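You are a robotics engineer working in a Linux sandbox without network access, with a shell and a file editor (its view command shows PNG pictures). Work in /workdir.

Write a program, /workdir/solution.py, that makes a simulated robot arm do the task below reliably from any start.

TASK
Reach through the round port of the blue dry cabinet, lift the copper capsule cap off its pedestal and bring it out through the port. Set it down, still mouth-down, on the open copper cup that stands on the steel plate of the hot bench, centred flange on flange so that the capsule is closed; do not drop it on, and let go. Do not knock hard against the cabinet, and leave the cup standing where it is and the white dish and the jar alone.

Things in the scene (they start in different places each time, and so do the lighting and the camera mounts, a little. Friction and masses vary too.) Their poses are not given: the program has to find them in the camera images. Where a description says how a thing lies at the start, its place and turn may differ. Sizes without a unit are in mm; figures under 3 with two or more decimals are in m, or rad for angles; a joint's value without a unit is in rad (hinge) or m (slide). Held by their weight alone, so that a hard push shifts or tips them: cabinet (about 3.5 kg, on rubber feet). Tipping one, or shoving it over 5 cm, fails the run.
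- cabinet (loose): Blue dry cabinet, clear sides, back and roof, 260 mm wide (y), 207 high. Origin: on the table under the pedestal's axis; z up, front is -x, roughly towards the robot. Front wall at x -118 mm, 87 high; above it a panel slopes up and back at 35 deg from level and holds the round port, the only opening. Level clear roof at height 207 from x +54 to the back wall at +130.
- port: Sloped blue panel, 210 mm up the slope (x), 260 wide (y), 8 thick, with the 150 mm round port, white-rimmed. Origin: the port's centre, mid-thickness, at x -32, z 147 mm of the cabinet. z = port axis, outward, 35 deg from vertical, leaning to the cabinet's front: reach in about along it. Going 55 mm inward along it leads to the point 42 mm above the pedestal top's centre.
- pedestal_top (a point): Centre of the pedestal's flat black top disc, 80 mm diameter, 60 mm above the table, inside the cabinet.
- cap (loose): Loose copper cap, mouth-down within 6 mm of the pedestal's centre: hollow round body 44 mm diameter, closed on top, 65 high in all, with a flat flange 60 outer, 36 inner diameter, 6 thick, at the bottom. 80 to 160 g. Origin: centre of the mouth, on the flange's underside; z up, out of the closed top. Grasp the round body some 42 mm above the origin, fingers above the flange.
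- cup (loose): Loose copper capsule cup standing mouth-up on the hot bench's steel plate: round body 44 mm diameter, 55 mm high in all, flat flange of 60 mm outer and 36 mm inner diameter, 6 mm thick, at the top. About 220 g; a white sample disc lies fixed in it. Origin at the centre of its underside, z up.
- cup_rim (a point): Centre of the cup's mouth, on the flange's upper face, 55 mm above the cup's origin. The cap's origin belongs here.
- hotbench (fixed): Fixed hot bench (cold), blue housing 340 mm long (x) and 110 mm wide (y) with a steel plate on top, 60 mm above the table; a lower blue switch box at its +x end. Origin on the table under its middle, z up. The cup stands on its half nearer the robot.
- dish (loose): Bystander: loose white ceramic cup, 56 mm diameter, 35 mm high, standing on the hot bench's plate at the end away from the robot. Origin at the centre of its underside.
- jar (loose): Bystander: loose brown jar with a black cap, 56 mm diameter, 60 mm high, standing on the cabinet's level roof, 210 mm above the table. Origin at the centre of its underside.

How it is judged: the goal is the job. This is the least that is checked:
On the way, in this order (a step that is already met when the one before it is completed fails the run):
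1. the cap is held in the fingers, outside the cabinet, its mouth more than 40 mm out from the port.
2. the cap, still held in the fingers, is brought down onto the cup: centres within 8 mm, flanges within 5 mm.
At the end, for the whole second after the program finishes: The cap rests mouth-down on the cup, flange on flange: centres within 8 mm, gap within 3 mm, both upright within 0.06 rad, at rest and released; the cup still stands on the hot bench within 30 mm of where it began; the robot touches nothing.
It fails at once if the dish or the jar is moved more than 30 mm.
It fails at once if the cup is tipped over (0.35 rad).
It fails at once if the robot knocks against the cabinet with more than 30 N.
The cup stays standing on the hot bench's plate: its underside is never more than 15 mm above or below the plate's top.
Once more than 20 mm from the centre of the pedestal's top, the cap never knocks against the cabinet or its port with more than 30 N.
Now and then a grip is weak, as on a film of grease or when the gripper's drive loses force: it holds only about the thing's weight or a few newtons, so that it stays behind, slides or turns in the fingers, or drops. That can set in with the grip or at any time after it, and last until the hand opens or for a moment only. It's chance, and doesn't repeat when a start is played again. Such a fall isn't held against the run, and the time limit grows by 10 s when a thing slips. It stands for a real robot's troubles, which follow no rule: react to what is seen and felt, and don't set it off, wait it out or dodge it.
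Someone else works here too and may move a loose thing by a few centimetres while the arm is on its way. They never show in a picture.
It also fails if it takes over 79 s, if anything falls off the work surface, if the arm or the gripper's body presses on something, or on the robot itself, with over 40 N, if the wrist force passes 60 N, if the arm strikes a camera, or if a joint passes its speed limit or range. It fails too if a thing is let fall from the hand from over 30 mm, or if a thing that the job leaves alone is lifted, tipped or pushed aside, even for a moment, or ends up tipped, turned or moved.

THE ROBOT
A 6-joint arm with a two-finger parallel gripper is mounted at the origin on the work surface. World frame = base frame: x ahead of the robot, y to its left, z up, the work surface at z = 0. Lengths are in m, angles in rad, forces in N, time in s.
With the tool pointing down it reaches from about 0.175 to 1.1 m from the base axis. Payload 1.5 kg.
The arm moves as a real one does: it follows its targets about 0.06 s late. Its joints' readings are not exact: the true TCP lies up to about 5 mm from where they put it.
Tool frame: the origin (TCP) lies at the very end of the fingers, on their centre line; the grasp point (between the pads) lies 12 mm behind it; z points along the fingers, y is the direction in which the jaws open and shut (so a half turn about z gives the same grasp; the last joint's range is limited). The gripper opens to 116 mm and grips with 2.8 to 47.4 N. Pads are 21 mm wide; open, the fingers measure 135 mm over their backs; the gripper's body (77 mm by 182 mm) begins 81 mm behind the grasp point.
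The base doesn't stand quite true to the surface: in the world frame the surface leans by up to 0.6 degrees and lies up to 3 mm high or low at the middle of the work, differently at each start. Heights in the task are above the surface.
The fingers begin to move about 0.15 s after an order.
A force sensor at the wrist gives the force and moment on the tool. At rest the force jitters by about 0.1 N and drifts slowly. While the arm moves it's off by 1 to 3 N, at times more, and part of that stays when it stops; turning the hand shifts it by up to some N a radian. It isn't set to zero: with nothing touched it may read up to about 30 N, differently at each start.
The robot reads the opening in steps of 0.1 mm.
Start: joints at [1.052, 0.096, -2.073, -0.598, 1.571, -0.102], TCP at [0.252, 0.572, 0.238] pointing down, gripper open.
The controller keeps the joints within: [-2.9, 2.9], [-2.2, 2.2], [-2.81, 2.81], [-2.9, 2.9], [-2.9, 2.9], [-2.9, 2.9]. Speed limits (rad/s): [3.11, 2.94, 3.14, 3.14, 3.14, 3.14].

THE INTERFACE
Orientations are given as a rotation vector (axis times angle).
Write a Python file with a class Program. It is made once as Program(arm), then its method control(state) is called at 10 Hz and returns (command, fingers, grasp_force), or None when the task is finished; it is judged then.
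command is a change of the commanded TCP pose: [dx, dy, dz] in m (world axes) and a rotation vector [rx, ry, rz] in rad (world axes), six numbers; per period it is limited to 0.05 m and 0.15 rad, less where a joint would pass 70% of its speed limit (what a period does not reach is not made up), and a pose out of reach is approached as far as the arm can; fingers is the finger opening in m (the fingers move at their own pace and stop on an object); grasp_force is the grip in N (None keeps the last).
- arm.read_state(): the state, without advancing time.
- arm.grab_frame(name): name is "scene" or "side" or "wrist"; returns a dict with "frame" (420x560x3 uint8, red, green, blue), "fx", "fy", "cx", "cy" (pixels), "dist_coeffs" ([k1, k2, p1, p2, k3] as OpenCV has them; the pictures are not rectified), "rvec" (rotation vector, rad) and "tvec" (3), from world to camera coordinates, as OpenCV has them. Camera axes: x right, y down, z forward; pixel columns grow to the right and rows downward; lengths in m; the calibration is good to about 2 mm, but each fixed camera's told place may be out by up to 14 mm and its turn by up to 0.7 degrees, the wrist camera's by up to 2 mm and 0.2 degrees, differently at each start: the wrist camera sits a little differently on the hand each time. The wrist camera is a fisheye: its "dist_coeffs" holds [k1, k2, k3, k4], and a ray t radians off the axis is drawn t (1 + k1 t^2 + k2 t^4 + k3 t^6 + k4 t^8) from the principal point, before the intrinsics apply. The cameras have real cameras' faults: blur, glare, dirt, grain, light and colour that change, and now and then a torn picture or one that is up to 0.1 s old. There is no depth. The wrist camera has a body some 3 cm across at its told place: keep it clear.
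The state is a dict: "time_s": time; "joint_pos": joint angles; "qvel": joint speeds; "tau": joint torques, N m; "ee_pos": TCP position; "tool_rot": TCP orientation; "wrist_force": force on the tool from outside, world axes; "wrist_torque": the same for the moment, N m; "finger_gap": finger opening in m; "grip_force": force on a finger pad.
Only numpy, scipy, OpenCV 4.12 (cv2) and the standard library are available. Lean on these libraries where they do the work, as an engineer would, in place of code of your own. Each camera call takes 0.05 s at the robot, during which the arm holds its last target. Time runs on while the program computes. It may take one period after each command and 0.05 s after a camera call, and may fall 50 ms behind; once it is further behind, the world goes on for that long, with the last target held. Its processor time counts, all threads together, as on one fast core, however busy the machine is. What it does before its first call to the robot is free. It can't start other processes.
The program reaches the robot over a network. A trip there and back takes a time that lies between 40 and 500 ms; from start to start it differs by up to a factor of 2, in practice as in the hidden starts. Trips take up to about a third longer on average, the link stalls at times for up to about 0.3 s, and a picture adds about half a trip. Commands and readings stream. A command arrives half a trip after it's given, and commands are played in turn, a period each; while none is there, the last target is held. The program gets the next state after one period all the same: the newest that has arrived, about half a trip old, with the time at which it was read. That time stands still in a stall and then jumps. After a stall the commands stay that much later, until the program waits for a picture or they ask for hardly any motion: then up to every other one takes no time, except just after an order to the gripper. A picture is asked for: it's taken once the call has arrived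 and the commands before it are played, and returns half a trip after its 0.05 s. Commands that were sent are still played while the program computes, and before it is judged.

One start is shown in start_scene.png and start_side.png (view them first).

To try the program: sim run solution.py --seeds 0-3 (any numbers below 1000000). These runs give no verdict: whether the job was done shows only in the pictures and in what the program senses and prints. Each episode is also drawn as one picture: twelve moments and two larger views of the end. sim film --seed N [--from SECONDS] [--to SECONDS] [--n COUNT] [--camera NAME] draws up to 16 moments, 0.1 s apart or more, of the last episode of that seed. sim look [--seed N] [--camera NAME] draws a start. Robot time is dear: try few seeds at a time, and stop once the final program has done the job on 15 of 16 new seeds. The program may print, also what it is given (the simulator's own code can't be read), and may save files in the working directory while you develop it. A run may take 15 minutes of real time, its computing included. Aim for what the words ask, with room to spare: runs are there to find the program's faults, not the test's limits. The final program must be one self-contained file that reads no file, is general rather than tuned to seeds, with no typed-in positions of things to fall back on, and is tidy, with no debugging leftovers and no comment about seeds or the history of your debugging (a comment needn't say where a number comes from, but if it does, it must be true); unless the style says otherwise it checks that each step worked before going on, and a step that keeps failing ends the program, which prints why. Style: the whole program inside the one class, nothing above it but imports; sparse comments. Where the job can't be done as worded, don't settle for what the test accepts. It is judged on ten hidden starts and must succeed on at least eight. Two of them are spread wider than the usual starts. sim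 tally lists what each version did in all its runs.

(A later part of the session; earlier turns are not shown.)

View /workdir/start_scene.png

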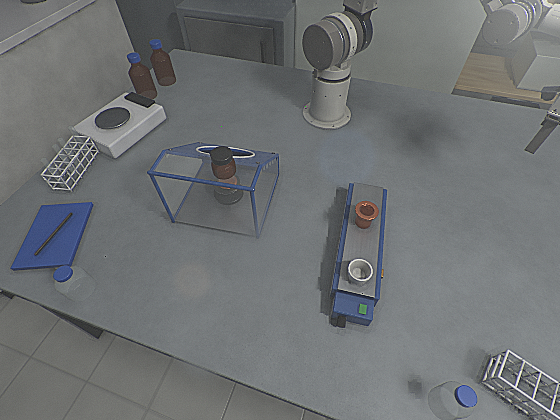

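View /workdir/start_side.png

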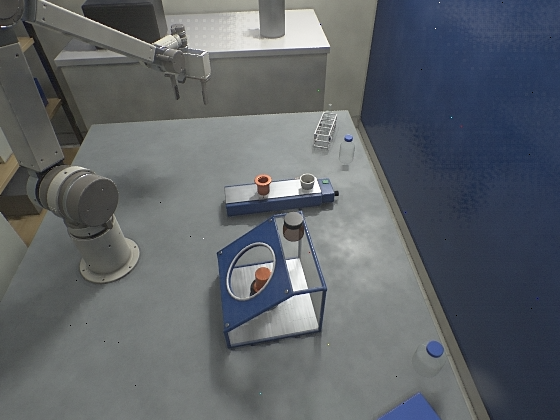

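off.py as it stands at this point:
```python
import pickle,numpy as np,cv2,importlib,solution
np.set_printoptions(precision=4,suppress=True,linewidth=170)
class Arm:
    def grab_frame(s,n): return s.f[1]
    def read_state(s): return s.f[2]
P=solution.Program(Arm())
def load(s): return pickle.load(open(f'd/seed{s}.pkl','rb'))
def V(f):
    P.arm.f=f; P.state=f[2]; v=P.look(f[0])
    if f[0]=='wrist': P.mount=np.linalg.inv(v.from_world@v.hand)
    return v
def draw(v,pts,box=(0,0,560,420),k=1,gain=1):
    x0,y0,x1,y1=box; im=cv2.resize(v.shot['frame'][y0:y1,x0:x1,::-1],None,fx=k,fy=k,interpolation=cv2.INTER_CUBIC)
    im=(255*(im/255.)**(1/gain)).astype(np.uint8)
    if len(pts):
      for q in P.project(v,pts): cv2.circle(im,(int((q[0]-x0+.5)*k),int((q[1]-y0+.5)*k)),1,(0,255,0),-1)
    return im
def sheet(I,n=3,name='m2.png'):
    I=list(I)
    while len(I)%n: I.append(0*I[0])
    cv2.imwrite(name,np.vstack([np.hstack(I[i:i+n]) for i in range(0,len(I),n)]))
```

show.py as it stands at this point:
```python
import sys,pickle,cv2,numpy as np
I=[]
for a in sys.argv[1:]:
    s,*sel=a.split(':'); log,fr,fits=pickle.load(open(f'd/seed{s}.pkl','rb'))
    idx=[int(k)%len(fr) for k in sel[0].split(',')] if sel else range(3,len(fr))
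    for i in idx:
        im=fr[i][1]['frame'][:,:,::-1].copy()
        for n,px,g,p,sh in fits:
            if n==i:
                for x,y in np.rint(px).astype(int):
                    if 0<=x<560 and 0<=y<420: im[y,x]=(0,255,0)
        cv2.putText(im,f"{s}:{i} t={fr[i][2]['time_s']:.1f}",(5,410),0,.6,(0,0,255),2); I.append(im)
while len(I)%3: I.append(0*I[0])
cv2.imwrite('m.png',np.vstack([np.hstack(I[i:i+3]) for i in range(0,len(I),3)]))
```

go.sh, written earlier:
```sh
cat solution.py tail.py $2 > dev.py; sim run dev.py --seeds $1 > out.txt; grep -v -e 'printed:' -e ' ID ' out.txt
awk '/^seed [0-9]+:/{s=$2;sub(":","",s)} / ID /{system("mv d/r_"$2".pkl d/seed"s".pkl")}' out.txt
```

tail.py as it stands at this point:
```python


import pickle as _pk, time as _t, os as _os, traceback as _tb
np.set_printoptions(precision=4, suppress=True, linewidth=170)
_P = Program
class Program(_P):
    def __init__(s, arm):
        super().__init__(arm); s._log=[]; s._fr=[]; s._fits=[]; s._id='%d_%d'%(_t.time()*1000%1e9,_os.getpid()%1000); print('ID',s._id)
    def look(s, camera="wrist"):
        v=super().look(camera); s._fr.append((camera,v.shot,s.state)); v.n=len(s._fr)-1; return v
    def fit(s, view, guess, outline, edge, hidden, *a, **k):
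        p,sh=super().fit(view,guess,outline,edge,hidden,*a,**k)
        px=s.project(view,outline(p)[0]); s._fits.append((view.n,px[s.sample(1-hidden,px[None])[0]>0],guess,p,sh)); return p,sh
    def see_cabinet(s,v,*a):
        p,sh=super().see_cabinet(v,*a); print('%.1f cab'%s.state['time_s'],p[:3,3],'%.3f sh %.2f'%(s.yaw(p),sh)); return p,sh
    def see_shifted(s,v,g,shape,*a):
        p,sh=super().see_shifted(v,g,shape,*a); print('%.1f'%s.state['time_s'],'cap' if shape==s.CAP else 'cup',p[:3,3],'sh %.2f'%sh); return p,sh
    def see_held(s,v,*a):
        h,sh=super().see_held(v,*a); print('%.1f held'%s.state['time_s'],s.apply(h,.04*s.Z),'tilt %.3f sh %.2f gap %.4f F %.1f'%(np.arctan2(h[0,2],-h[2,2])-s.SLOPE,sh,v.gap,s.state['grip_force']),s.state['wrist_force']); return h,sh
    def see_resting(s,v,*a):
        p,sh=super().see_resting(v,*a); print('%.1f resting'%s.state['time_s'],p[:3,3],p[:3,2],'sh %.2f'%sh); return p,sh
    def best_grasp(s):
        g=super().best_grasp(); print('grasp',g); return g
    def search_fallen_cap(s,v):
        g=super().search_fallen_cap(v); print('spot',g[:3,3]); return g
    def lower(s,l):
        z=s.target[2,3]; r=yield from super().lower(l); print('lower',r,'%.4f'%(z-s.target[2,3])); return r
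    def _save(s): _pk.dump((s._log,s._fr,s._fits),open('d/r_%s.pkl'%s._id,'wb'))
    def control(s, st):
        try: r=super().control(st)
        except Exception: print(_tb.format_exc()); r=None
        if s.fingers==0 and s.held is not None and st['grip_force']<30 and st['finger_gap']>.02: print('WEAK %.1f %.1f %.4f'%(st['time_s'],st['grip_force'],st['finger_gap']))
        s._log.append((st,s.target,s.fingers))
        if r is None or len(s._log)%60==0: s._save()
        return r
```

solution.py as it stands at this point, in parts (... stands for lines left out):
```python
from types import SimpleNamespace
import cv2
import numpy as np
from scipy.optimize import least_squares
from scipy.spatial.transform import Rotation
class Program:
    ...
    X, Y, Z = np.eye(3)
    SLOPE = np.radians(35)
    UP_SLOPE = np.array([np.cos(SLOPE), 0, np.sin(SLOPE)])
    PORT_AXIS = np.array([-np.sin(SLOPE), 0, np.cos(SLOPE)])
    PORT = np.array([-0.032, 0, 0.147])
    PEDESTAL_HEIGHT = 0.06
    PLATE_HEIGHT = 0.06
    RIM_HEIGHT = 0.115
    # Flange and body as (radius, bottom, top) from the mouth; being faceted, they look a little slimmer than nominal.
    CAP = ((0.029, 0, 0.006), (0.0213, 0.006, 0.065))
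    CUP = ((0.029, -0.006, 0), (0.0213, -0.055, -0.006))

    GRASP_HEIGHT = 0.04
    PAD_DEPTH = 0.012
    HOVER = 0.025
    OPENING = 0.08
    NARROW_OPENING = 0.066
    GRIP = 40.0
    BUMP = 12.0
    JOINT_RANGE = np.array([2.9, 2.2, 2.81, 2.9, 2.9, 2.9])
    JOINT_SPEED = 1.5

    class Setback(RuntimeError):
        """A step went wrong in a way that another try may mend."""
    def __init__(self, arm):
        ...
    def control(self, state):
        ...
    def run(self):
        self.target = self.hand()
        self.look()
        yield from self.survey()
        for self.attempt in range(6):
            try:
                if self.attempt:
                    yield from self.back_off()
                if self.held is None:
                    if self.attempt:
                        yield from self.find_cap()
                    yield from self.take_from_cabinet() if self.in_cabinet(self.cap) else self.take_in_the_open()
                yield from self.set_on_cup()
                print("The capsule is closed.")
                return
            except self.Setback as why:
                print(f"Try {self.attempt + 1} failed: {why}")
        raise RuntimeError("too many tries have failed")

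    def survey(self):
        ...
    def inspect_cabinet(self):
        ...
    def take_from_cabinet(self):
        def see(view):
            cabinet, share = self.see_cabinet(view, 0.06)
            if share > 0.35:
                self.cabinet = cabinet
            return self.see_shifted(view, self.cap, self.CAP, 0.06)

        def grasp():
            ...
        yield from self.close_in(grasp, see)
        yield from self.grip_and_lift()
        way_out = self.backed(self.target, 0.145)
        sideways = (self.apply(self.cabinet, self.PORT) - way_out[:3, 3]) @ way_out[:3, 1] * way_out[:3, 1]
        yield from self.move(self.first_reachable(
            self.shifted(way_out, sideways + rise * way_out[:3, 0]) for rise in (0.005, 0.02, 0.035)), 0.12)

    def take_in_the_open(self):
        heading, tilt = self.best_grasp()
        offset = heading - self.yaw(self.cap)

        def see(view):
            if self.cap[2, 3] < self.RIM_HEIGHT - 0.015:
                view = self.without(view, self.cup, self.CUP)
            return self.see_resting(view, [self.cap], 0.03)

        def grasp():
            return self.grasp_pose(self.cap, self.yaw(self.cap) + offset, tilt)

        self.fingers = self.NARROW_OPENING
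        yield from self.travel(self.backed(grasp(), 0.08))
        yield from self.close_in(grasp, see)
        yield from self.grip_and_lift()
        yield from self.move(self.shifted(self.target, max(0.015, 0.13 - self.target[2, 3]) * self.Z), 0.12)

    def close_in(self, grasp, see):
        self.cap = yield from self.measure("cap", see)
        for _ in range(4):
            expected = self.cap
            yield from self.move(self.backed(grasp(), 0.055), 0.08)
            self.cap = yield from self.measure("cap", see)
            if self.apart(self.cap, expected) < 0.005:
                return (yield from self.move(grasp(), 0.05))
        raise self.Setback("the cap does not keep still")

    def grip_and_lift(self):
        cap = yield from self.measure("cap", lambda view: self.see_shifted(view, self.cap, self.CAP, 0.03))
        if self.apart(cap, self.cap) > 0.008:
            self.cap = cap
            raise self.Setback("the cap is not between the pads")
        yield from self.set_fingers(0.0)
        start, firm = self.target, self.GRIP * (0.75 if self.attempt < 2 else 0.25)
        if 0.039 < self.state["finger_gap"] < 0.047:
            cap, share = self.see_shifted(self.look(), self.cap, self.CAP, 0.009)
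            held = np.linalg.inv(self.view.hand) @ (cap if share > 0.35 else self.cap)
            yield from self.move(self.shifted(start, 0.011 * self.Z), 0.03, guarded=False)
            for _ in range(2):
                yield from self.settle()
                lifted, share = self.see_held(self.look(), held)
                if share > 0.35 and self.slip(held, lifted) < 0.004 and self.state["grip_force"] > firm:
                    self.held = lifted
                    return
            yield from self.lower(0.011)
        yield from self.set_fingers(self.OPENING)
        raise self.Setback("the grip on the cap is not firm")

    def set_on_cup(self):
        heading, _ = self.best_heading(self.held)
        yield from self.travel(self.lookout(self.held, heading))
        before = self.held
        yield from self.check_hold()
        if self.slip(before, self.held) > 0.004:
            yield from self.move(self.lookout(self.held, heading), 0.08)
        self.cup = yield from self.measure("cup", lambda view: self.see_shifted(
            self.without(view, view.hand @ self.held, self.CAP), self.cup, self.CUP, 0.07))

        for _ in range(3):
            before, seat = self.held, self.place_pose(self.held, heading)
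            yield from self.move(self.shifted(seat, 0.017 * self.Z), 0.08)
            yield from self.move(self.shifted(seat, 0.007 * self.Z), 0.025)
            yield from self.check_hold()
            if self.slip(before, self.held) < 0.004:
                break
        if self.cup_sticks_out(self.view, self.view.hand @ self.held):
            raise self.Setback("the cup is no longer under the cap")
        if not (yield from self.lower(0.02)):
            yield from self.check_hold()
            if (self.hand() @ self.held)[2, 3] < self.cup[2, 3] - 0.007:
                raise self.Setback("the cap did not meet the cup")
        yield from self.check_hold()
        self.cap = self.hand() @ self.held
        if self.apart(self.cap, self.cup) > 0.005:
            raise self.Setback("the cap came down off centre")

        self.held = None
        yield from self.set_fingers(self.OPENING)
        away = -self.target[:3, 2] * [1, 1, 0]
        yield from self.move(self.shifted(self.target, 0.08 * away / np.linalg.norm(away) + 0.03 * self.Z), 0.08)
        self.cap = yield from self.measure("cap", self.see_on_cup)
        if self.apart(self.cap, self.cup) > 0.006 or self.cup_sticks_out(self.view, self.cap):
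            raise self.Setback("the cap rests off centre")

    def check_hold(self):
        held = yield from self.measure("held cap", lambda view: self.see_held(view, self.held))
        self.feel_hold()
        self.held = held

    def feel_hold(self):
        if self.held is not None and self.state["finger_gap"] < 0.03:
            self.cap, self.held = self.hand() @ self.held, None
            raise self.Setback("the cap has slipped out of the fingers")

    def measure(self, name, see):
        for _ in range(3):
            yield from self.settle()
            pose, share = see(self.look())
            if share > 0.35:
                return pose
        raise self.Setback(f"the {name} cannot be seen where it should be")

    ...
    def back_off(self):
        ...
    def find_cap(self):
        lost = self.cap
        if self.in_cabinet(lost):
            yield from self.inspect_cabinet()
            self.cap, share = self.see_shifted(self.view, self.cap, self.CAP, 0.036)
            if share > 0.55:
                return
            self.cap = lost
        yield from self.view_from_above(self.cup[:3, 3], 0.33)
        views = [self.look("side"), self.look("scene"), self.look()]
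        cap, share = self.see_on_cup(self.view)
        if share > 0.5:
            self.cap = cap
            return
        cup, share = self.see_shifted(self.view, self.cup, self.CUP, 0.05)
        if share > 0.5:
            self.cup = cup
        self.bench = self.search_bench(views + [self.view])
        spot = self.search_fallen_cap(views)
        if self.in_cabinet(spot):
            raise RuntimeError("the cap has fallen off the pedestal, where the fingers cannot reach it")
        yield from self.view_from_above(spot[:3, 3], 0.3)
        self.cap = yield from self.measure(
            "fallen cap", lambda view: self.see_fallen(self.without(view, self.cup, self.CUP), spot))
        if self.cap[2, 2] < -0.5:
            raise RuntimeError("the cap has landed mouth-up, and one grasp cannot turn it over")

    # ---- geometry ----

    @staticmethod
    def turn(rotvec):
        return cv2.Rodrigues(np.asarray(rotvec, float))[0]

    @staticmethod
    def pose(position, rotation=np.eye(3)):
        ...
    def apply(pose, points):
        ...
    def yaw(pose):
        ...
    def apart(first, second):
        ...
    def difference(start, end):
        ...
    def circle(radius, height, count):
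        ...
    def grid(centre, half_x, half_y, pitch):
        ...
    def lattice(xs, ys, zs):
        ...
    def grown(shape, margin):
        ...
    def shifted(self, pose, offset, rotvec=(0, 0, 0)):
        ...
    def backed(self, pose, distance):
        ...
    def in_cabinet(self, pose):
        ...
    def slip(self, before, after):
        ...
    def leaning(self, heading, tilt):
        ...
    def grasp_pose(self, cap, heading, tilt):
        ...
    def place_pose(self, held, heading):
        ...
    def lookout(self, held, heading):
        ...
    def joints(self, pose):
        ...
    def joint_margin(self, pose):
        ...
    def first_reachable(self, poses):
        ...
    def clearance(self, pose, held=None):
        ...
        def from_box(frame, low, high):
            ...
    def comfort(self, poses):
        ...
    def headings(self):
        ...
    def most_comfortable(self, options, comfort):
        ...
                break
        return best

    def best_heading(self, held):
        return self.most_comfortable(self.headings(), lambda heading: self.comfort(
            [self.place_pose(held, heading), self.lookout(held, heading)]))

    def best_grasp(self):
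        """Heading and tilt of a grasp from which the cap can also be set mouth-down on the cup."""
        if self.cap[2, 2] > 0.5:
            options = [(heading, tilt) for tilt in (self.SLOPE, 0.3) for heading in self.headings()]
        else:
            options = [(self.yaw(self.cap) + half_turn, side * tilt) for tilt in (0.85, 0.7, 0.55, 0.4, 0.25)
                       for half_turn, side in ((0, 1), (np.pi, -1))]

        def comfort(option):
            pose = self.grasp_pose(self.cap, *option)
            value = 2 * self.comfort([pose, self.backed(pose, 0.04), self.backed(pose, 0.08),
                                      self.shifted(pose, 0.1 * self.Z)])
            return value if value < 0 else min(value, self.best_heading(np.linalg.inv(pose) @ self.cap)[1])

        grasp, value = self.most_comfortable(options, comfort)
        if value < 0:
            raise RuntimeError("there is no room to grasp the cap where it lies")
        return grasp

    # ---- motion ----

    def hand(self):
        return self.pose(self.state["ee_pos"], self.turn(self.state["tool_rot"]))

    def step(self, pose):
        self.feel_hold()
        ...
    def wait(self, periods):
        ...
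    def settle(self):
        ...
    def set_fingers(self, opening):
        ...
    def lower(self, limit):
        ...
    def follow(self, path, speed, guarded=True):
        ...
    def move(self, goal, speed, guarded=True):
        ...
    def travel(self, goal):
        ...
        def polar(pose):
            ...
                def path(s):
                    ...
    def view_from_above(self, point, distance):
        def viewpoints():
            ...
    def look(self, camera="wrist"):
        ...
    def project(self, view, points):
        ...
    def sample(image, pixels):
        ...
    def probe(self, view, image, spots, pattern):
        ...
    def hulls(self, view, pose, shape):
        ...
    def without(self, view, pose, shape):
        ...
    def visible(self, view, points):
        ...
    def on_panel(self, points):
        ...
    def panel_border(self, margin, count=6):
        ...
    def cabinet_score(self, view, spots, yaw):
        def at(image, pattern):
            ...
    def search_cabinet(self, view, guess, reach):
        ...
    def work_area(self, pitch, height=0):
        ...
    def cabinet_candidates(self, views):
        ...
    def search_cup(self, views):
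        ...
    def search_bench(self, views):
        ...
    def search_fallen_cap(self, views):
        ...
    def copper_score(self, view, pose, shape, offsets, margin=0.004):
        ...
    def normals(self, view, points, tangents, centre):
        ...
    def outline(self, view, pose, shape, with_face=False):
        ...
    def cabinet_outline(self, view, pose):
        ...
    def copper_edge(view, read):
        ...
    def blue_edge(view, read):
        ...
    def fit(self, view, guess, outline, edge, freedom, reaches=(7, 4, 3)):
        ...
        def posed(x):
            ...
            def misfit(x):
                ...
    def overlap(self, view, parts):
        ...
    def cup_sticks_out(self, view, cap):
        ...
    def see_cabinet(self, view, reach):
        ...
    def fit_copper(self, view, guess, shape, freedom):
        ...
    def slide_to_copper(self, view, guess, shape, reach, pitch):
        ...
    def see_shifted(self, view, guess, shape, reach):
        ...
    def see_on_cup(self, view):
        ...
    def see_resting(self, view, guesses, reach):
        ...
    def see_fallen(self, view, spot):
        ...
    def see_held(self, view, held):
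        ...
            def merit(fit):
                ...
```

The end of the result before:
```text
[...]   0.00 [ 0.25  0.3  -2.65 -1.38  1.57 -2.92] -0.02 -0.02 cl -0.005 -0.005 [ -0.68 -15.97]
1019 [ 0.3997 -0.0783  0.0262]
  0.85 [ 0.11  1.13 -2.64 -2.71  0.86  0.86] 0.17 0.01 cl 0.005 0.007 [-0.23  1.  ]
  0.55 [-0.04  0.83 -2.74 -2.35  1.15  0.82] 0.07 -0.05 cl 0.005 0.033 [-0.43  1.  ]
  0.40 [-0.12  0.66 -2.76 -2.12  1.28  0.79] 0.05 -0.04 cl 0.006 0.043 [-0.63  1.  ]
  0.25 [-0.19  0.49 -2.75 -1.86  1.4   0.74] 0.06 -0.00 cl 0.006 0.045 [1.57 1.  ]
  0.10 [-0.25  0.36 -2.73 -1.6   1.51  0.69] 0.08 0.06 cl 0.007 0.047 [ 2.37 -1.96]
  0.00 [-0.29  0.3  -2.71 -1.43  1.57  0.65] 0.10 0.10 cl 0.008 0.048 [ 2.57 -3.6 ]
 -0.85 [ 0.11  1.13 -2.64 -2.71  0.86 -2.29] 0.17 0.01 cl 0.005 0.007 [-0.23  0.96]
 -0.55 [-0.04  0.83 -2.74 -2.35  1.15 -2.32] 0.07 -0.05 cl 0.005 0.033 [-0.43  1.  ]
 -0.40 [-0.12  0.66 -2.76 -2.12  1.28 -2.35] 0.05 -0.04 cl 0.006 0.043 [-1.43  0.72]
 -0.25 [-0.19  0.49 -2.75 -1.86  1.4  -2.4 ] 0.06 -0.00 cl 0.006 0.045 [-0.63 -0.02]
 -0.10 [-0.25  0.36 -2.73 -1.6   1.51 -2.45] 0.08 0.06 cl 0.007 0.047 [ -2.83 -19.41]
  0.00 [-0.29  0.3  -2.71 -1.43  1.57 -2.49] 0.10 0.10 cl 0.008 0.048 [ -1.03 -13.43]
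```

```bash
cd /workdir; python3 - <<'E'
s=open('solution.py').read()
def between(a,b,new):
    global s
    i=s.index(a); j=s.index(b,i); s=s[:i]+new+s[j:]
between('    def take_in_the_open(','    def close_in(','')
s=s.replace('''    # ---- geometry''','''    def take_in_the_open(self):
        grasp, comfort = self.best_grasp(self.cap)
        if comfort < 0.3 and self.cap[2, 2] < 0.5:
            other, ease = self.best_grasp(self.cap, for_cup=False)
            if ease > max(comfort + 0.1, 0):
                yield from self.pick_up(*other)
                yield from self.lay_aside()
                grasp, comfort = self.best_grasp(self.cap)
        if comfort < 0:
            raise RuntimeError("there is no room to grasp the cap where it lies")
        yield from self.pick_up(*grasp)

    def pick_up(self, heading, tilt):
        offset = heading - self.yaw(self.cap)

        def see(view):
            if self.cap[2, 3] < self.RIM_HEIGHT - 0.015:
                view = self.without(view, self.cup, self.CUP)
            return self.see_resting(view, [self.cap], 0.03)

        def grasp():
            return self.grasp_pose(self.cap, self.yaw(self.cap) + offset, tilt)

        self.fingers = self.NARROW_OPENING
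        yield from self.travel(self.backed(grasp(), 0.065))
        yield from self.close_in(grasp, see)
        yield from self.grip_and_lift()
        yield from self.move(self.first_reachable(
            self.shifted(self.target, max(0.02, z - self.target[2, 3]) * self.Z) for z in (0.12, 0.08, 0)), 0.12)

    def lay_aside(self):
        """Lays the held cap on the table nearby, turned so that it can be grasped for the cup."""
        def comfort(cap):
            hand = cap @ np.linalg.inv(self.held)
            if self.joint_margin(hand) < 0.1 or self.clearance(self.shifted(hand, 0.03 * self.Z), self.held) < 0.018:
                return -1
            return min(self.comfort([self.backed(hand, 0.07)]), self.best_grasp(cap)[1])

        spots = self.grid(self.cap[:3, 3] * [1, 1, 0] + 0.03 * self.Z, 0.21, 0.21, 0.07).reshape(-1, 3)
        spots = sorted(spots, key=lambda spot: np.linalg.norm(spot - self.cap[:3, 3]))
        cap, value = self.most_comfortable(
            (self.pose(spot, self.turn((yaw - self.yaw(self.cap)) * self.Z) @ self.cap[:3, :3])
             for spot in spots for yaw in (1.57, -1.57, 2.3, -2.3)), comfort)
        if value < 0:
            raise RuntimeError("there is no free place to turn the cap round")
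        yield from self.travel(self.shifted(cap @ np.linalg.inv(self.held), 0.03 * self.Z))
        yield from self.move(self.shifted(self.target, -0.022 * self.Z), 0.04)
        yield from self.settle()
        yield from self.lower(0.022)
        self.cap, self.held = self.hand() @ self.held, None
        yield from self.set_fingers(self.NARROW_OPENING)
        yield from self.move(self.backed(self.target, 0.07), 0.1)

    # ---- geometry''')
between('    def best_grasp(','    # ---- motion','''    def best_grasp(self, cap, for_cup=True):
        """Heading and tilt of a grasp; for the cup it must also let the cap be set mouth-down there."""
        if cap[2, 2] > 0.5:
            options = [(heading, tilt) for tilt in (self.SLOPE, 0.3) for heading in self.headings()]
        else:
            tilts = (0.85, 0.7, 0.55, 0.4) if for_cup else (0, -0.25, 0.25, -0.5, 0.5, -0.75)
            options = [(self.yaw(cap) + half_turn, side * tilt)
                       for tilt in tilts for half_turn, side in ((0, 1), (np.pi, -1))]

        def comfort(option):
            pose = self.grasp_pose(cap, *option)
            value = self.comfort([self.backed(pose, 0.065), self.backed(pose, 0.035)])
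            if value > 0:
                value = min(value, self.joint_margin(pose) / 0.12, (self.clearance(pose) + 0.003) / 0.006)
            if value > 0 and for_cup:
                value = min(value, self.best_heading(np.linalg.inv(pose) @ cap)[1])
            return value

        return self.most_comfortable(options, comfort)

''')
open('solution.py','w').write(s)
t=open('tail.py').read().replace("""    def best_grasp(s):
        g=super().best_grasp(); print('grasp',g); return g""","""    def pick_up(s,*a):
        print('pick',a); yield from super().pick_up(*a)""").replace("st['grip_force']<30 and","0<st['grip_force']<30 and")
open('tail.py','w').write(t)
E
cat inj.py > i.py; echo "MODES=[('carry',12),('carry',14),('over',1)]" >> i.py; bash go.sh 12,14,16,18,19,20 i.py | grep -v -e ' cab ' -e drawn | awk '/^seed/{p=0} /INJECT/{p=1} p||/^seed|peaks|MODE|WEAK/' | cut -c1-110
```

```text
seed 12: ran (40.26 s, 2.11 s of it while the program computed)
  peaks (forces smoothed over 0.04 s; joint_speed as a share of its limit): {'wrist_N': 3.63, 'joint_speed': 0
    MODE ('carry', 14)
    INJECT 15.9833 [ 0.6    -0.0127  0.2208]
    Try 1 failed: the cap has slipped out of the fingers
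    20.6 cap [0.5617 0.2928 0.11  ] sh 0.48
    20.6 cup [0.5615 0.2921 0.1145] sh 0.72
    20.6 cup [0.5615 0.2921 0.1145] sh 0.72
    spot [0.5546 0.147  0.028 ]
    22.6 resting [0.5568 0.1438 0.0001] [0. 0. 1.] sh 0.76
    pick (np.float64(-0.16800029991580692), np.float64(0.6108652381980153))
    23.8 resting [ 0.5572  0.144  -0.0001] [0. 0. 1.] sh 0.72
    24.6 resting [ 0.5578  0.1439 -0.0019] [0. 0. 1.] sh 0.49
    26.3 cap [ 0.5578  0.1441 -0.0016] sh 0.66
    27.4 cap [ 0.5583  0.144  -0.0021] sh 0.60
    28.4 held [-0.0006  0.0003 -0.0111] tilt 0.002 sh 0.63 gap 0.0426 F 39.5 [ 4.7402 13.1793 -4.6844]
    30.9 held [-0.0009  0.0002 -0.0114] tilt 0.002 sh 0.71 gap 0.0426 F 39.5 [ 4.703  13.4331 -4.8395]
    31.3 cup [0.5612 0.2919 0.1145] sh 0.76
    33.7 held [-0.0004  0.0004 -0.0119] tilt 0.002 sh 0.69 gap 0.0426 F 39.5 [ 4.5775 13.3282 -4.6431]
    lower True 0.0105
    36.5 held [-0.0002  0.0004 -0.0125] tilt 0.002 sh 0.65 gap 0.0426 F 39.5 [ 3.8713 12.7927  0.3855]
    38.8 cap [0.5604 0.2923 0.1153] sh 0.74
    38.8 cup [0.5599 0.2919 0.1183] sh 0.53
    The capsule is closed.
seed 14: ran (56.73 s, 3.11 s of it while the program computed)
  peaks (forces smoothed over 0.04 s; joint_speed as a share of its limit): {'wrist_N': 5.9, 'joint_speed': 0.
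    MODE ('over', 1)
    INJECT 17.925 [0.5554 0.2878 0.1732]
    Try 1 failed: the cap has slipped out of the fingers
    23.2 cap [0.6397 0.2948 0.1103] sh 0.33
    23.2 cup [0.638  0.2955 0.1127] sh 0.77
    23.2 cup [0.638  0.2955 0.1127] sh 0.77
    spot [0.5691 0.2821 0.088 ]
    25.0 resting [0.5707 0.2811 0.0587] [0. 0. 1.] sh 0.78
    pick (np.float64(0.17293828295450175), np.float64(0.6108652381980153))
    26.6 resting [0.571  0.2813 0.0579] [0. 0. 1.] sh 0.72
    27.5 resting [0.5711 0.2813 0.0577] [0. 0. 1.] sh 0.71
    29.3 cap [0.5717 0.2813 0.0567] sh 0.68
    30.4 cap [0.5721 0.2809 0.0562] sh 0.68
    31.5 held [-0.0012  0.0011 -0.01  ] tilt 0.001 sh 0.63 gap 0.0428 F 25.8 [ 6.0597  5.0012 -3.3931]
    31.9 held [-0.0011  0.001  -0.0101] tilt 0.001 sh 0.61 gap 0.0428 F 25.8 [ 6.1759  5.0118 -3.4767]
    lower False 0.0110
    Try 2 failed: the grip on the cap is not firm
    37.9 cap [0.6398 0.2949 0.1103] sh 0.31
    37.9 cup [0.638  0.2955 0.1125] sh 0.77
    37.9 cup [0.638  0.2955 0.1125] sh 0.77
    spot [0.5711 0.2813 0.088 ]
    39.7 resting [0.571  0.2807 0.0583] [0. 0. 1.] sh 0.77
    pick (np.float64(0.17293828295450175), np.float64(0.6108652381980153))
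    41.2 resting [0.5711 0.2808 0.0574] [0. 0. 1.] sh 0.75
    42.2 resting [0.5712 0.2808 0.0576] [0. 0. 1.] sh 0.76
    43.9 cap [0.5714 0.2806 0.0576] sh 0.65
    44.9 cap [0.5719 0.2802 0.0564] sh 0.62
    46.0 held [-0.001   0.001  -0.0099] tilt 0.001 sh 0.66 gap 0.0426 F 40.0 [ 6.1162  5.0173 -3.3066]
    47.4 held [-0.0011  0.0009 -0.0096] tilt 0.001 sh 0.76 gap 0.0426 F 40.0 [ 6.0026  4.767  -3.4426]
    47.8 cup [0.6382 0.2951 0.1115] sh 0.78
    50.1 held [-0.0007  0.001  -0.0102] tilt 0.001 sh 0.73 gap 0.0426 F 40.0 [ 6.0407  4.9389 -3.2332]
    lower True 0.0100
    52.9 held [-0.0005  0.0011 -0.0108] tilt 0.001 sh 0.56 gap 0.0426 F 40.0 [5.0197 4.4074 3.2705]
    55.2 cap [0.6376 0.2952 0.1129] sh 0.76
    55.2 cup [0.6376 0.2949 0.115 ] sh 0.64
    The capsule is closed.
seed 16: ran (67.48 s, 2.34 s of it while the program computed)
  peaks (forces smoothed over 0.04 s; joint_speed as a share of its limit): {'wrist_N': 14.49, 'joint_speed': 
    MODE ('over', 1)
    INJECT 18.225 [0.3812 0.2774 0.1711]
    Try 1 failed: the cap has slipped out of the fingers
    23.4 cap [0.4491 0.2637 0.1168] sh 0.28
    23.4 cup [0.4472 0.2647 0.1175] sh 0.70
    23.4 cup [0.4473 0.2647 0.1174] sh 0.71
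    spot [0.2981 0.4664 0.028 ]
    25.7 resting [0.2891 0.4876 0.0266] [ 0.2927 -0.9467 -0.1344] sh 0.85
    pick (np.float64(1.8706671436007252), 0.7)
    29.7 resting [0.291  0.488  0.0254] [ 0.2926 -0.9468 -0.1344] sh 0.78
    30.6 resting [0.291  0.4882 0.0252] [ 0.2903 -0.9475 -0.1344] sh 0.76
    32.3 cap [0.2914 0.4871 0.027 ] sh 0.75
    33.4 cap [0.2919 0.4873 0.0271] sh 0.74
    34.5 held [-0.001   0.0002 -0.0127] tilt -1.615 sh 0.79 gap 0.0438 F 40.0 [6.9804 1.6663 2.4258]
    39.5 held [-0.0009  0.0004 -0.0119] tilt -1.615 sh 0.71 gap 0.0438 F 40.0 [1.0792 1.2594 8.3461]
    39.9 cup [0.4505 0.265  0.1156] sh 0.72
    41.2 held [-0.0005  0.0004 -0.0124] tilt -1.615 sh 0.67 gap 0.0438 F 40.0 [1.0831 1.1538 8.3112]
    lower True 0.0085
    43.7 held [-0.0007  0.0003 -0.0126] tilt -1.615 sh 0.67 gap 0.0438 F 40.0 [ 0.5358 -0.2757 23.8394]
    46.0 cap [0.4577 0.2646 0.1146] sh 0.55
    46.0 cup [0.4525 0.2647 0.1178] sh 0.66
    Try 2 failed: the cap rests off centre
    50.6 cap [0.4484 0.265  0.118 ] sh 0.75
    50.6 cup [0.447  0.2648 0.1182] sh 0.58
    pick (np.float64(-0.08264080469234873), np.float64(0.6108652381980153))
    52.0 resting [0.4484 0.2652 0.1183] [0. 0. 1.] sh 0.71
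    52.9 resting [0.4487 0.2651 0.1178] [0. 0. 1.] sh 0.71
    54.7 cap [0.4495 0.265  0.1165] sh 0.65
    55.7 cap [0.4497 0.2651 0.1161] sh 0.56
    56.8 held [-0.0009  0.0003 -0.0093] tilt 0.001 sh 0.54 gap 0.0437 F 40.0 [2.964  1.1582 2.605 ]
    58.3 held [-0.0011  0.0003 -0.0093] tilt 0.001 sh 0.65 gap 0.0437 F 40.0 [2.5482 1.4116 2.8742]
    58.7 cup [0.4479 0.2652 0.116 ] sh 0.80
    60.9 held [-0.0008  0.0004 -0.0097] tilt 0.001 sh 0.62 gap 0.0437 F 40.0 [2.526  1.4376 2.9963]
    lower True 0.0095
    63.5 held [-0.0007  0.0003 -0.0098] tilt 0.001 sh 0.61 gap 0.0437 F 40.0 [ 0.7483  0.4992 13.2407]
    66.0 cap [0.4484 0.2656 0.1161] sh 0.78
    66.0 cup [0.4473 0.2652 0.1192] sh 0.63
    The capsule is closed.
seed 18: ran (61.31 s, 2.29 s of it while the program computed)
  peaks (forces smoothed over 0.04 s; joint_speed as a share of its limit): {'wrist_N': 10.05, 'joint_speed': 
    MODE ('carry', 14)
    INJECT 15.7583 [0.5573 0.0849 0.1964]
    Try 1 failed: the cap has slipped out of the fingers
    20.3 cap [0.5221 0.3175 0.1114] sh 0.28
    20.3 cup [0.5331 0.314  0.1156] sh 0.81
    20.3 cup [0.5331 0.314  0.1156] sh 0.81
    spot [0.5203 0.0182 0.028 ]
    23.1 resting [ 0.5105 -0.0146  0.0279] [ 0.1711  0.976  -0.1344] sh 0.94
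    pick (np.float64(-1.7443688879254733), 0.85)
    26.5 resting [ 0.5133 -0.0129  0.0273] [ 0.1724  0.9758 -0.1344] sh 0.80
    27.3 resting [ 0.5133 -0.0128  0.0273] [ 0.1693  0.9764 -0.1344] sh 0.84
    28.9 cap [ 0.5135 -0.012   0.0282] sh 0.69
    29.9 cap [ 0.5129 -0.0119  0.0283] sh 0.76
    30.8 held [-0.0001  0.0006 -0.0126] tilt -1.465 sh 0.80 gap 0.0439 F 40.0 [  0.1537 -12.3031   0.6309]
    35.1 held [ 0.0001  0.0008 -0.0128] tilt -1.465 sh 0.72 gap 0.0439 F 40.0 [-3.6363 -6.5123  0.489 ]
    35.5 cup [0.5358 0.3137 0.1162] sh 0.74
    36.8 held [ 0.0007  0.0008 -0.0136] tilt -1.465 sh 0.66 gap 0.0439 F 40.0 [-3.9031 -6.4659  0.9411]
    lower True 0.0080
    39.1 held [ 0.0014  0.0009 -0.0149] tilt -1.465 sh 0.65 gap 0.0439 F 40.0 [-5.0246 -7.4292 11.5149]
    41.4 cap [0.5464 0.3116 0.1186] sh 0.72
    41.4 cup [0.5441 0.3119 0.1239] sh 0.40
    Try 2 failed: the cap rests off centre
    45.8 cap [0.5327 0.3142 0.1178] sh 0.56
    45.8 cup [0.5319 0.314  0.1173] sh 0.61
    pick (np.float64(-0.2180606918101149), np.float64(0.6108652381980153))
    47.0 resting [0.5331 0.3141 0.1174] [0. 0. 1.] sh 0.64
    47.8 resting [0.5331 0.3139 0.1173] [0. 0. 1.] sh 0.59
    49.5 cap [0.5337 0.3141 0.1164] sh 0.72
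    50.5 cap [0.5337 0.3133 0.1157] sh 0.63
    51.5 held [-0.0009  0.0009 -0.0099] tilt 0.001 sh 0.66 gap 0.0438 F 40.0 [ 0.0229 -7.276   0.2398]
    52.7 held [-0.0012  0.0008 -0.0091] tilt 0.001 sh 0.79 gap 0.0438 F 40.0 [ 0.1679 -7.5067  0.4132]
    53.1 cup [0.5338 0.3135 0.1144] sh 0.83
    55.2 held [-0.001   0.0009 -0.0096] tilt 0.001 sh 0.59 gap 0.0438 F 40.0 [-0.1926 -7.3441  0.4787]
    lower True 0.0080
    57.5 held [-0.0008  0.001  -0.0099] tilt 0.001 sh 0.57 gap 0.0438 F 40.0 [-1.2853 -8.1672  8.2592]
    59.8 cap [0.5336 0.3131 0.1156] sh 0.74
    59.8 cup [0.5325 0.3136 0.1178] sh 0.54
    The capsule is closed.
seed 19: ran (60.62 s, 3.08 s of it while the program computed)
  peaks (forces smoothed over 0.04 s; joint_speed as a share of its limit): {'wrist_N': 8.2, 'joint_speed': 0.
    MODE ('over', 1)
    INJECT 31.375 [0.455  0.1743 0.1709]
    Try 2 failed: the cap has slipped out of the fingers
    36.1 cap [0.5436 0.1525 0.1126] sh 0.40
    36.1 cup [0.5441 0.153  0.1119] sh 0.87
    36.1 cup [0.5441 0.153  0.1119] sh 0.87
    spot [0.3085 0.3941 0.028 ]
    38.7 resting [0.2885 0.3758 0.0272] [ 0.7898  0.5985 -0.1344] sh 0.81
    pick (np.float64(0.6484685813949596), -0.85)
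    41.8 resting [0.2871 0.3748 0.029 ] [ 0.7838  0.6063 -0.1344] sh 0.62
    42.6 resting [0.287  0.3749 0.029 ] [ 0.7849  0.6049 -0.1344] sh 0.63
    44.3 cap [0.2882 0.3758 0.0299] sh 0.69
    45.3 cap [0.2873 0.3761 0.0298] sh 0.59
    46.4 held [ 0.0011 -0.0004 -0.0123] tilt 0.247 sh 0.75 gap 0.0439 F 40.0 [-3.4148 -9.6886  7.4054]
    51.1 held [ 0.0007 -0.0004 -0.0119] tilt 0.247 sh 0.66 gap 0.0439 F 40.0 [ -3.4337 -10.6469   9.3153]
    51.5 cup [0.5436 0.1527 0.1124] sh 0.74
    54.1 held [ 0.0012 -0.0005 -0.014 ] tilt 0.247 sh 0.63 gap 0.0439 F 40.0 [ -3.368  -10.8094   9.3038]
    lower True 0.0100
    56.8 held [ 0.0016 -0.0004 -0.0141] tilt 0.247 sh 0.65 gap 0.0439 F 40.0 [ -4.801  -11.3019  18.4274]
    59.1 cap [0.5453 0.1523 0.1114] sh 0.64
    59.1 cup [0.5409 0.1537 0.1199] sh 0.57
    The capsule is closed.
seed 20: stopped at 79.00 s: out of time (79.0 s, 2.98 s of it while the program computed)
  peaks (forces smoothed over 0.04 s; joint_speed as a share of its limit): {'wrist_N': 9.53, 'joint_speed': 0
    MODE ('carry', 14)
    INJECT 15.5917 [ 0.5093 -0.0338  0.3445]
    Try 1 failed: the cap has slipped out of the fingers
    20.1 cap [0.5862 0.2561 0.1169] sh 0.31
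    20.1 cup [0.5894 0.2591 0.1142] sh 0.77
    20.1 cup [0.5894 0.2591 0.1142] sh 0.77
    spot [0.7489 0.1767 0.028 ]
    22.3 resting [0.7843 0.1719 0.0272] [-0.9844  0.1138 -0.1344] sh 0.69
    pick (np.float64(-0.11511502912560954), -0.75)
    25.3 resting [0.7869 0.1722 0.0301] [-0.9856  0.1023 -0.1344] sh 0.92
    26.1 resting [0.7866 0.1721 0.0297] [-0.9853  0.1057 -0.1344] sh 0.84
    27.8 cap [0.787  0.1721 0.0295] sh 0.82
    28.8 cap [0.7874 0.1719 0.0293] sh 0.81
    29.7 held [ 0.0022  0.0006 -0.0116] tilt -3.065 sh 0.78 gap 0.0441 F 26.1 [16.8537 -4.8271 -3.39  ]
    30.1 held [ 0.0022  0.0006 -0.0117] tilt -3.065 sh 0.78 gap 0.0441 F 26.1 [16.7258 -4.7657 -3.2927]
    lower False 0.0110
    Try 2 failed: the grip on the cap is not firm
    38.3 cap [0.5903 0.2584 0.1096] sh 0.43
    38.3 cup [0.5894 0.259  0.1136] sh 0.75
    38.3 cup [0.5894 0.259  0.1136] sh 0.75
    spot [0.7666 0.1721 0.028 ]
    40.6 resting [0.7857 0.1713 0.0276] [-0.9837  0.1199 -0.1344] sh 0.74
    pick (np.float64(-0.12130637011491265), -0.75)
    43.6 resting [0.7882 0.1719 0.0301] [-0.9851  0.1078 -0.1344] sh 0.90
    44.4 resting [0.7879 0.1719 0.0297] [-0.9851  0.1076 -0.1344] sh 0.87
    46.1 cap [0.7886 0.1718 0.0296] sh 0.84
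    47.1 cap [0.7888 0.1716 0.0295] sh 0.79
    48.1 held [ 0.0016  0.0006 -0.0117] tilt -3.065 sh 0.78 gap 0.0439 F 39.3 [17.102  -4.7086 -3.4317]
    lower True 0.0095
    pick (np.float64(2.282885961813463), 0.85)
    60.4 resting [0.7882 0.0322 0.0245] [ 0.6669 -0.733  -0.1339] sh 0.56
    61.2 resting [0.7881 0.0324 0.0242] [ 0.6614 -0.738  -0.1339] sh 0.46
    62.9 cap [0.7895 0.0312 0.0262] sh 0.53
    63.9 cap [0.7898 0.0319 0.0258] sh 0.49
    64.8 held [-0.0003  0.0005 -0.0154] tilt -1.464 sh 0.62 gap 0.0438 F 39.9 [ 7.782  -9.1724  3.1097]
    70.6 held [-0.0001  0.0008 -0.0155] tilt -1.464 sh 0.71 gap 0.0438 F 39.9 [16.3611 -4.2528 -4.0034]
    71.0 cup [0.592  0.2591 0.1115] sh 0.73
    72.3 held [ 0.0003  0.0008 -0.016 ] tilt -1.464 sh 0.69 gap 0.0438 F 39.9 [16.4588 -4.3173 -3.679 ]
    lower True 0.0075
    74.5 held [ 0.0005  0.0009 -0.0165] tilt -1.464 sh 0.67 gap 0.0438 F 39.9 [15.3896 -5.87    7.0086]
    76.8 cap [0.6025 0.2593 0.1144] sh 0.66
    76.8 cup [0.6005 0.2588 0.1198] sh 0.51
    Try 3 failed: the cap rests off centre
6 run
```

```bash
cd /workdir; awk '/^seed 19:/,/INJECT/' out.txt | cut -c1-120; python3 - <<'E'
from off import *
for s,a,b in ((1016,12.1,13.3),(14,26.6,31),(20,28,29.5),(19,10,14)):
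    print(s,[(round(st['time_s'],1),round(st['grip_force'],1),round(st['finger_gap']*1e3,2)) for st,t,f in load(s)[0] if f==0 and a<st['time_s']<b and st['finger_gap']<.06])
E
python3 show.py 19:6,7,8 18:18,19,20,21,22,23
```

View /workdir/m.png

```text
seed 19: ran (60.62 s, 3.08 s of it while the program computed)
  peaks (forces smoothed over 0.04 s; joint_speed as a share of its limit): {'wrist_N': 8.2, 'joint_speed': 0.43}
  printed:
    ID 218926248_600
    MODE ('over', 1)
    6.0 cab [ 0.6575 -0.2313 -0.0049] -0.228 sh 0.83
    8.1 cab [ 0.6577 -0.2308 -0.0054] -0.234 sh 0.67
    8.1 cap [ 0.661 -0.228  0.056] sh 0.83
    9.3 cab [ 0.6573 -0.2307 -0.0053] -0.232 sh 0.61
    9.3 cap [ 0.661  -0.2278  0.0563] sh 0.90
    11.1 cap [ 0.6609 -0.2279  0.0566] sh 0.81
    12.2 cap [ 0.6625 -0.2272  0.0569] sh 0.80
    13.1 held [-0.0076 -0.0008 -0.0019] tilt -0.003 sh 0.75 gap 0.0437 F 3.6 [ -3.2573 -10.7679  10.3251]
    13.8 held [-0.0067 -0.0004 -0.0019] tilt -0.001 sh 0.74 gap 0.0437 F 3.6 [ -3.2527 -10.881   10.515 ]
    lower False 0.0110
    Try 1 failed: the grip on the cap is not firm
    20.2 cab [ 0.6571 -0.2313 -0.0054] -0.226 sh 0.75
    20.2 cap [ 0.6631 -0.2273  0.0553] sh 0.78
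    22.4 cab [ 0.6576 -0.2309 -0.0055] -0.234 sh 0.67
    22.4 cap [ 0.6633 -0.2274  0.0554] sh 0.88
    23.7 cab [ 0.6572 -0.2307 -0.0052] -0.230 sh 0.66
    23.7 cap [ 0.6631 -0.2275  0.0563] sh 0.83
    25.4 cap [ 0.6629 -0.2273  0.0567] sh 0.80
    26.6 cap [ 0.663  -0.2264  0.057 ] sh 0.77
    27.5 held [-0.0003 -0.0006 -0.0121] tilt 0.002 sh 0.79 gap 0.0426 F 39.9 [ -3.0595 -10.6293   9.0104]
    31.3 held [-0.0003 -0.0004 -0.0119] tilt 0.002 sh 0.87 gap 0.0426 F 39.9 [ -3.2308 -10.7457   8.9929]
    31.7 cup [0.5436 0.1532 0.1128] sh 0.76
    INJECT 31.375 [0.455  0.1743 0.1709]
1016 [(12.4, 0.0, 51.87), (12.5, 40.0, 43.29), (12.6, 40.0, 43.29), (13.1, 20.4, 42.77), (13.2, 20.4, 42.77), (13.3, 20.4, 42.77)]
14 [(29.8, 0.0, 54.86), (29.9, 40.0, 43.29), (30.0, 40.0, 43.29), (30.5, 26.7, 42.77), (30.6, 25.8, 42.77), (30.7, 25.8, 42.77), (30.8, 25.8, 42.77), (30.9, 25.8, 42.77)]
20 [(28.2, 0.0, 57.85), (28.3, 1.7, 45.37), (28.4, 39.9, 43.94), (28.5, 32.8, 43.94), (28.9, 26.1, 44.07), (29.0, 26.1, 44.07), (29.1, 25.9, 44.07), (29.2, 26.1, 44.07), (29.3, 26.1, 44.07), (29.4, 26.1, 44.07)]
19 [(11.7, 0.0, 48.62), (11.8, 40.0, 43.81), (11.9, 40.0, 43.81), (12.3, 3.6, 42.9), (12.4, 3.6, 42.9), (12.5, 3.6, 42.9), (12.6, 3.6, 42.9), (12.7, 3.6, 43.55), (12.8, 3.6, 43.68), (13.5, 3.6, 43.68)]
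```

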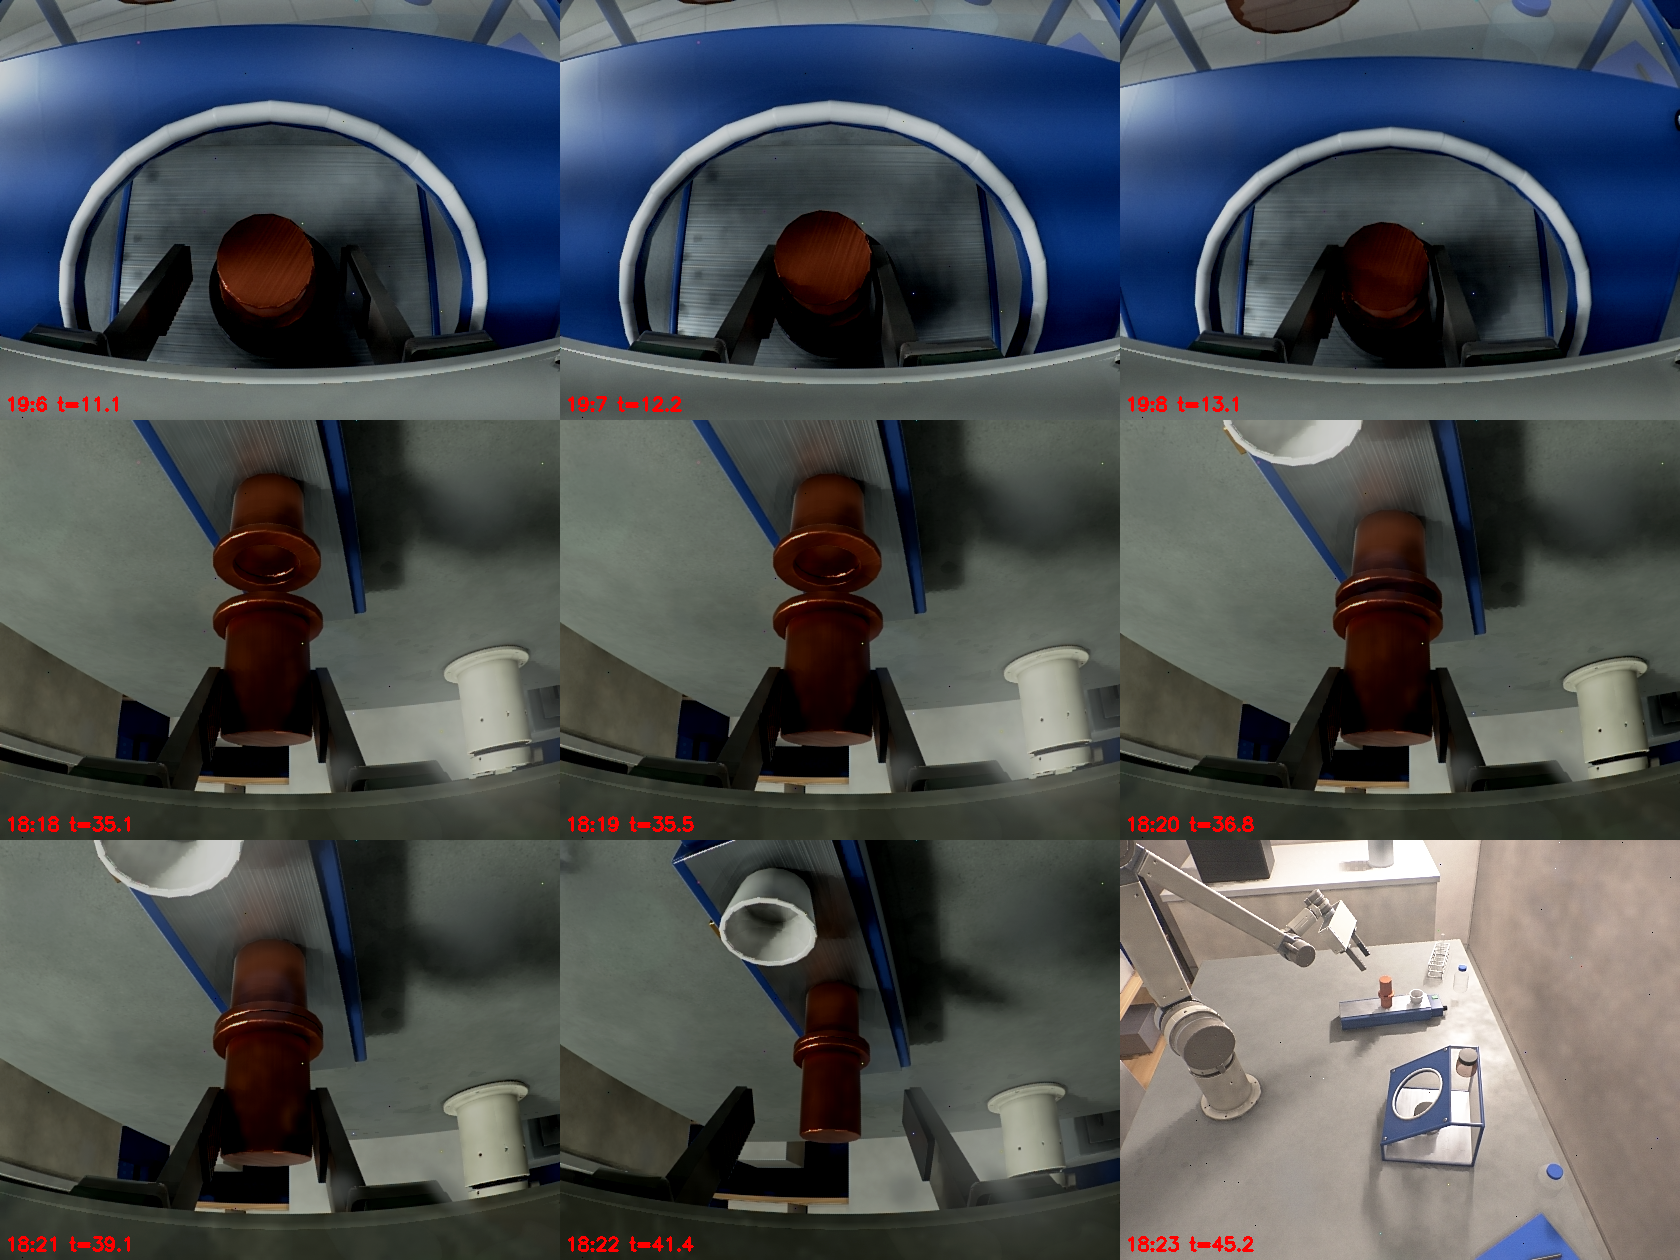

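```bash
cd /workdir; python3 - <<'E'
s=open('solution.py').read()
def between(a,b,new):
    global s
    i=s.index(a); j=s.index(b,i); s=s[:i]+new+s[j:]
def rep(a,b):
    global s
    assert a in s,a; s=s.replace(a,b)
rep("    OPENING = 0.08\n    NARROW_OPENING = 0.066\n","    OPENING = 0.068\n"); rep("        self.fingers = self.NARROW_OPENING\n",""); rep("NARROW_OPENING","OPENING")
rep("(0.75 if self.attempt < 2 else 0.25)","(0.3 if self.attempt else 0.75)"); rep("self.lower(0.011)","self.lower(0.014)")
rep("                yield from self.set_on_cup()\n","                heading = yield from self.carry_to_cup()\n                yield from self.set_on_cup(heading)\n                yield from self.check_capsule()\n")
between('    def set_on_cup(','        for _ in range(3):\n            before, seat','''    def carry_to_cup(self):
        def see(view):
            return self.see_shifted(self.without(view, view.hand @ self.held, self.CAP), self.cup, self.CUP, 0.07)

        for _ in range(3):
            heading, _ = self.best_heading(self.held)
            expected, before = self.cup, self.held
            yield from self.travel(self.lookout(self.held, heading))
            yield from self.check_hold()
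            if self.slip(before, self.held) > 0.004:
                yield from self.move(self.lookout(self.held, heading), 0.08)
            try:
                self.cup = yield from self.measure("cup", see, 0.42)
            except self.Setback:
                if self.held is None:
                    raise
                load = self.hand() @ self.held, self.grown(self.CAP, 0.012)
                self.cup = self.search_cup([self.without(self.look(name), *load) for name in ("side", "scene")])
                continue
            if self.apart(self.cup, expected) < 0.018:
                return heading
        raise self.Setback("the cup cannot be located")

    def set_on_cup(self, heading):
''')
between('        self.cap = yield from self.measure("cap", self.see_on_cup)','    def check_hold','''
    def check_capsule(self):
        for second_look in (False, True):
            yield from self.view_from_above(self.cup[:3, 3], 0.3) if second_look else self.settle()
            cap, share = self.see_on_cup(self.look())
            seated = self.apart(cap, self.cup) < 0.005 and abs(cap[2, 3] - self.cup[2, 3]) < 0.008
            if share > 0.4 and seated and not self.cup_sticks_out(self.view, cap):
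                return
        raise self.Setback("the cap does not rest centred on the cup")

''')
rep("def measure(self, name, see):","def measure(self, name, see, least=0.35):"); rep("            if share > 0.35:\n                return pose","            if share > least:\n                return pose")
between('            self.cap, share = self.see_shifted(self.view, self.cap','        yield from self.view_from_above(self.cup','''            for _ in range(2):
                cap, share = self.see_shifted(self.look(), self.cap, self.CAP, 0.036)
                if share > 0.5:
                    self.cap = cap
                    return
            self.cap = lost
''')
rep("the cap has fallen off the pedestal, where the fingers cannot reach it","the cap has fallen inside the cabinet and cannot be picked up through the port")
open('solution.py','w').write(s)
t=open('tail.py').read().replace("    def _save(","""    def search_cup(s,v):
        g=super().search_cup(v); print('coarse',s.cabinet[:2,3],g[:2,3]); return g
    def _save(""");open('tail.py','w').write(t)
E
cat > t5.py <<'E'
from off import *
log,fr,fits=load(2);V(fr[0]);rng=np.random.default_rng(0);bad=0;n=0;T0=P.hand();P.state=dict(P.state);P.settle=lambda:iter(())
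def go(g):
    q=P.joints(P.target)[0];m=9;v=0
    for c in g:
        q2=P.joints(P.target)[0];v=max(v,np.abs(q2-q).max()*10);q=q2;m=min(m,P.joint_margin(P.target))
        assert np.linalg.norm(c[:3])<.05 and np.linalg.norm(c[3:])<.15
    if m<0 or v>2: raise RuntimeError('margin %.2f v %.1f'%(m,v))
while n<150:
    sd=rng.choice([-1,1]);c=[rng.uniform(.46,.72),sd*rng.uniform(.03,.38),0];y=rng.uniform(-.4,.4)
    b=[rng.uniform(.47,.7),-sd*rng.uniform(.05,.36),0];P.bench=P.pose(b,P.turn(P.Z*rng.uniform(-.35,.35)));P.cabinet=P.pose(c,P.turn(P.Z*y))
    if np.abs(P.apply(np.linalg.inv(P.cabinet)@P.bench,P.lattice(np.linspace(-.17,.23,9),[-.055,.055],[0]))[:,:2]).max(1).min()<.15: continue
    n+=1;P.cup=P.pose(P.apply(P.bench,np.array([rng.uniform(-.13,.03),0,.115])));P.target=T0;P.held=None;ph='view'
    try:
        go(P.view_from_above(P.apply(P.cabinet,P.PORT),.37));cap=P.pose(np.add(c,[0,0,.06]));g=P.grasp_pose(cap,y,P.SLOPE);ph='in'
        go(P.move(P.first_reachable(P.backed(g,k) for k in(.1,.08)),.1));go(P.move(g,.05));P.held=np.linalg.inv(g)@cap;ph='out'
        w=P.backed(P.shifted(g,.011*P.Z),.145);go(P.move(P.first_reachable(P.shifted(w,r*w[:3,0]) for r in(.005,.02,.035)),.12));ph='carry'
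        h,cf=P.best_heading(P.held);go(P.travel(P.lookout(P.held,h)));ph='place';go(P.move(P.place_pose(P.held,h),.08))
        if cf<.4: print('low comfort',cf)
    except RuntimeError as e: bad+=1;print(ph,e,np.round(c[:2],2),'r %.2f yaw %.2f'%(np.hypot(*c[:2]),y),P.cup[:2,3])
print(bad,n)
E
python3 t5.py
```

```text
in the next pose is out of the arm's reach [0.48 0.04] r 0.48 yaw 0.06 [ 0.4585 -0.3368]
in margin -0.01 v 1.4 [0.47 0.1 ] r 0.48 yaw 0.11 [ 0.5428 -0.2143]
2 150
```

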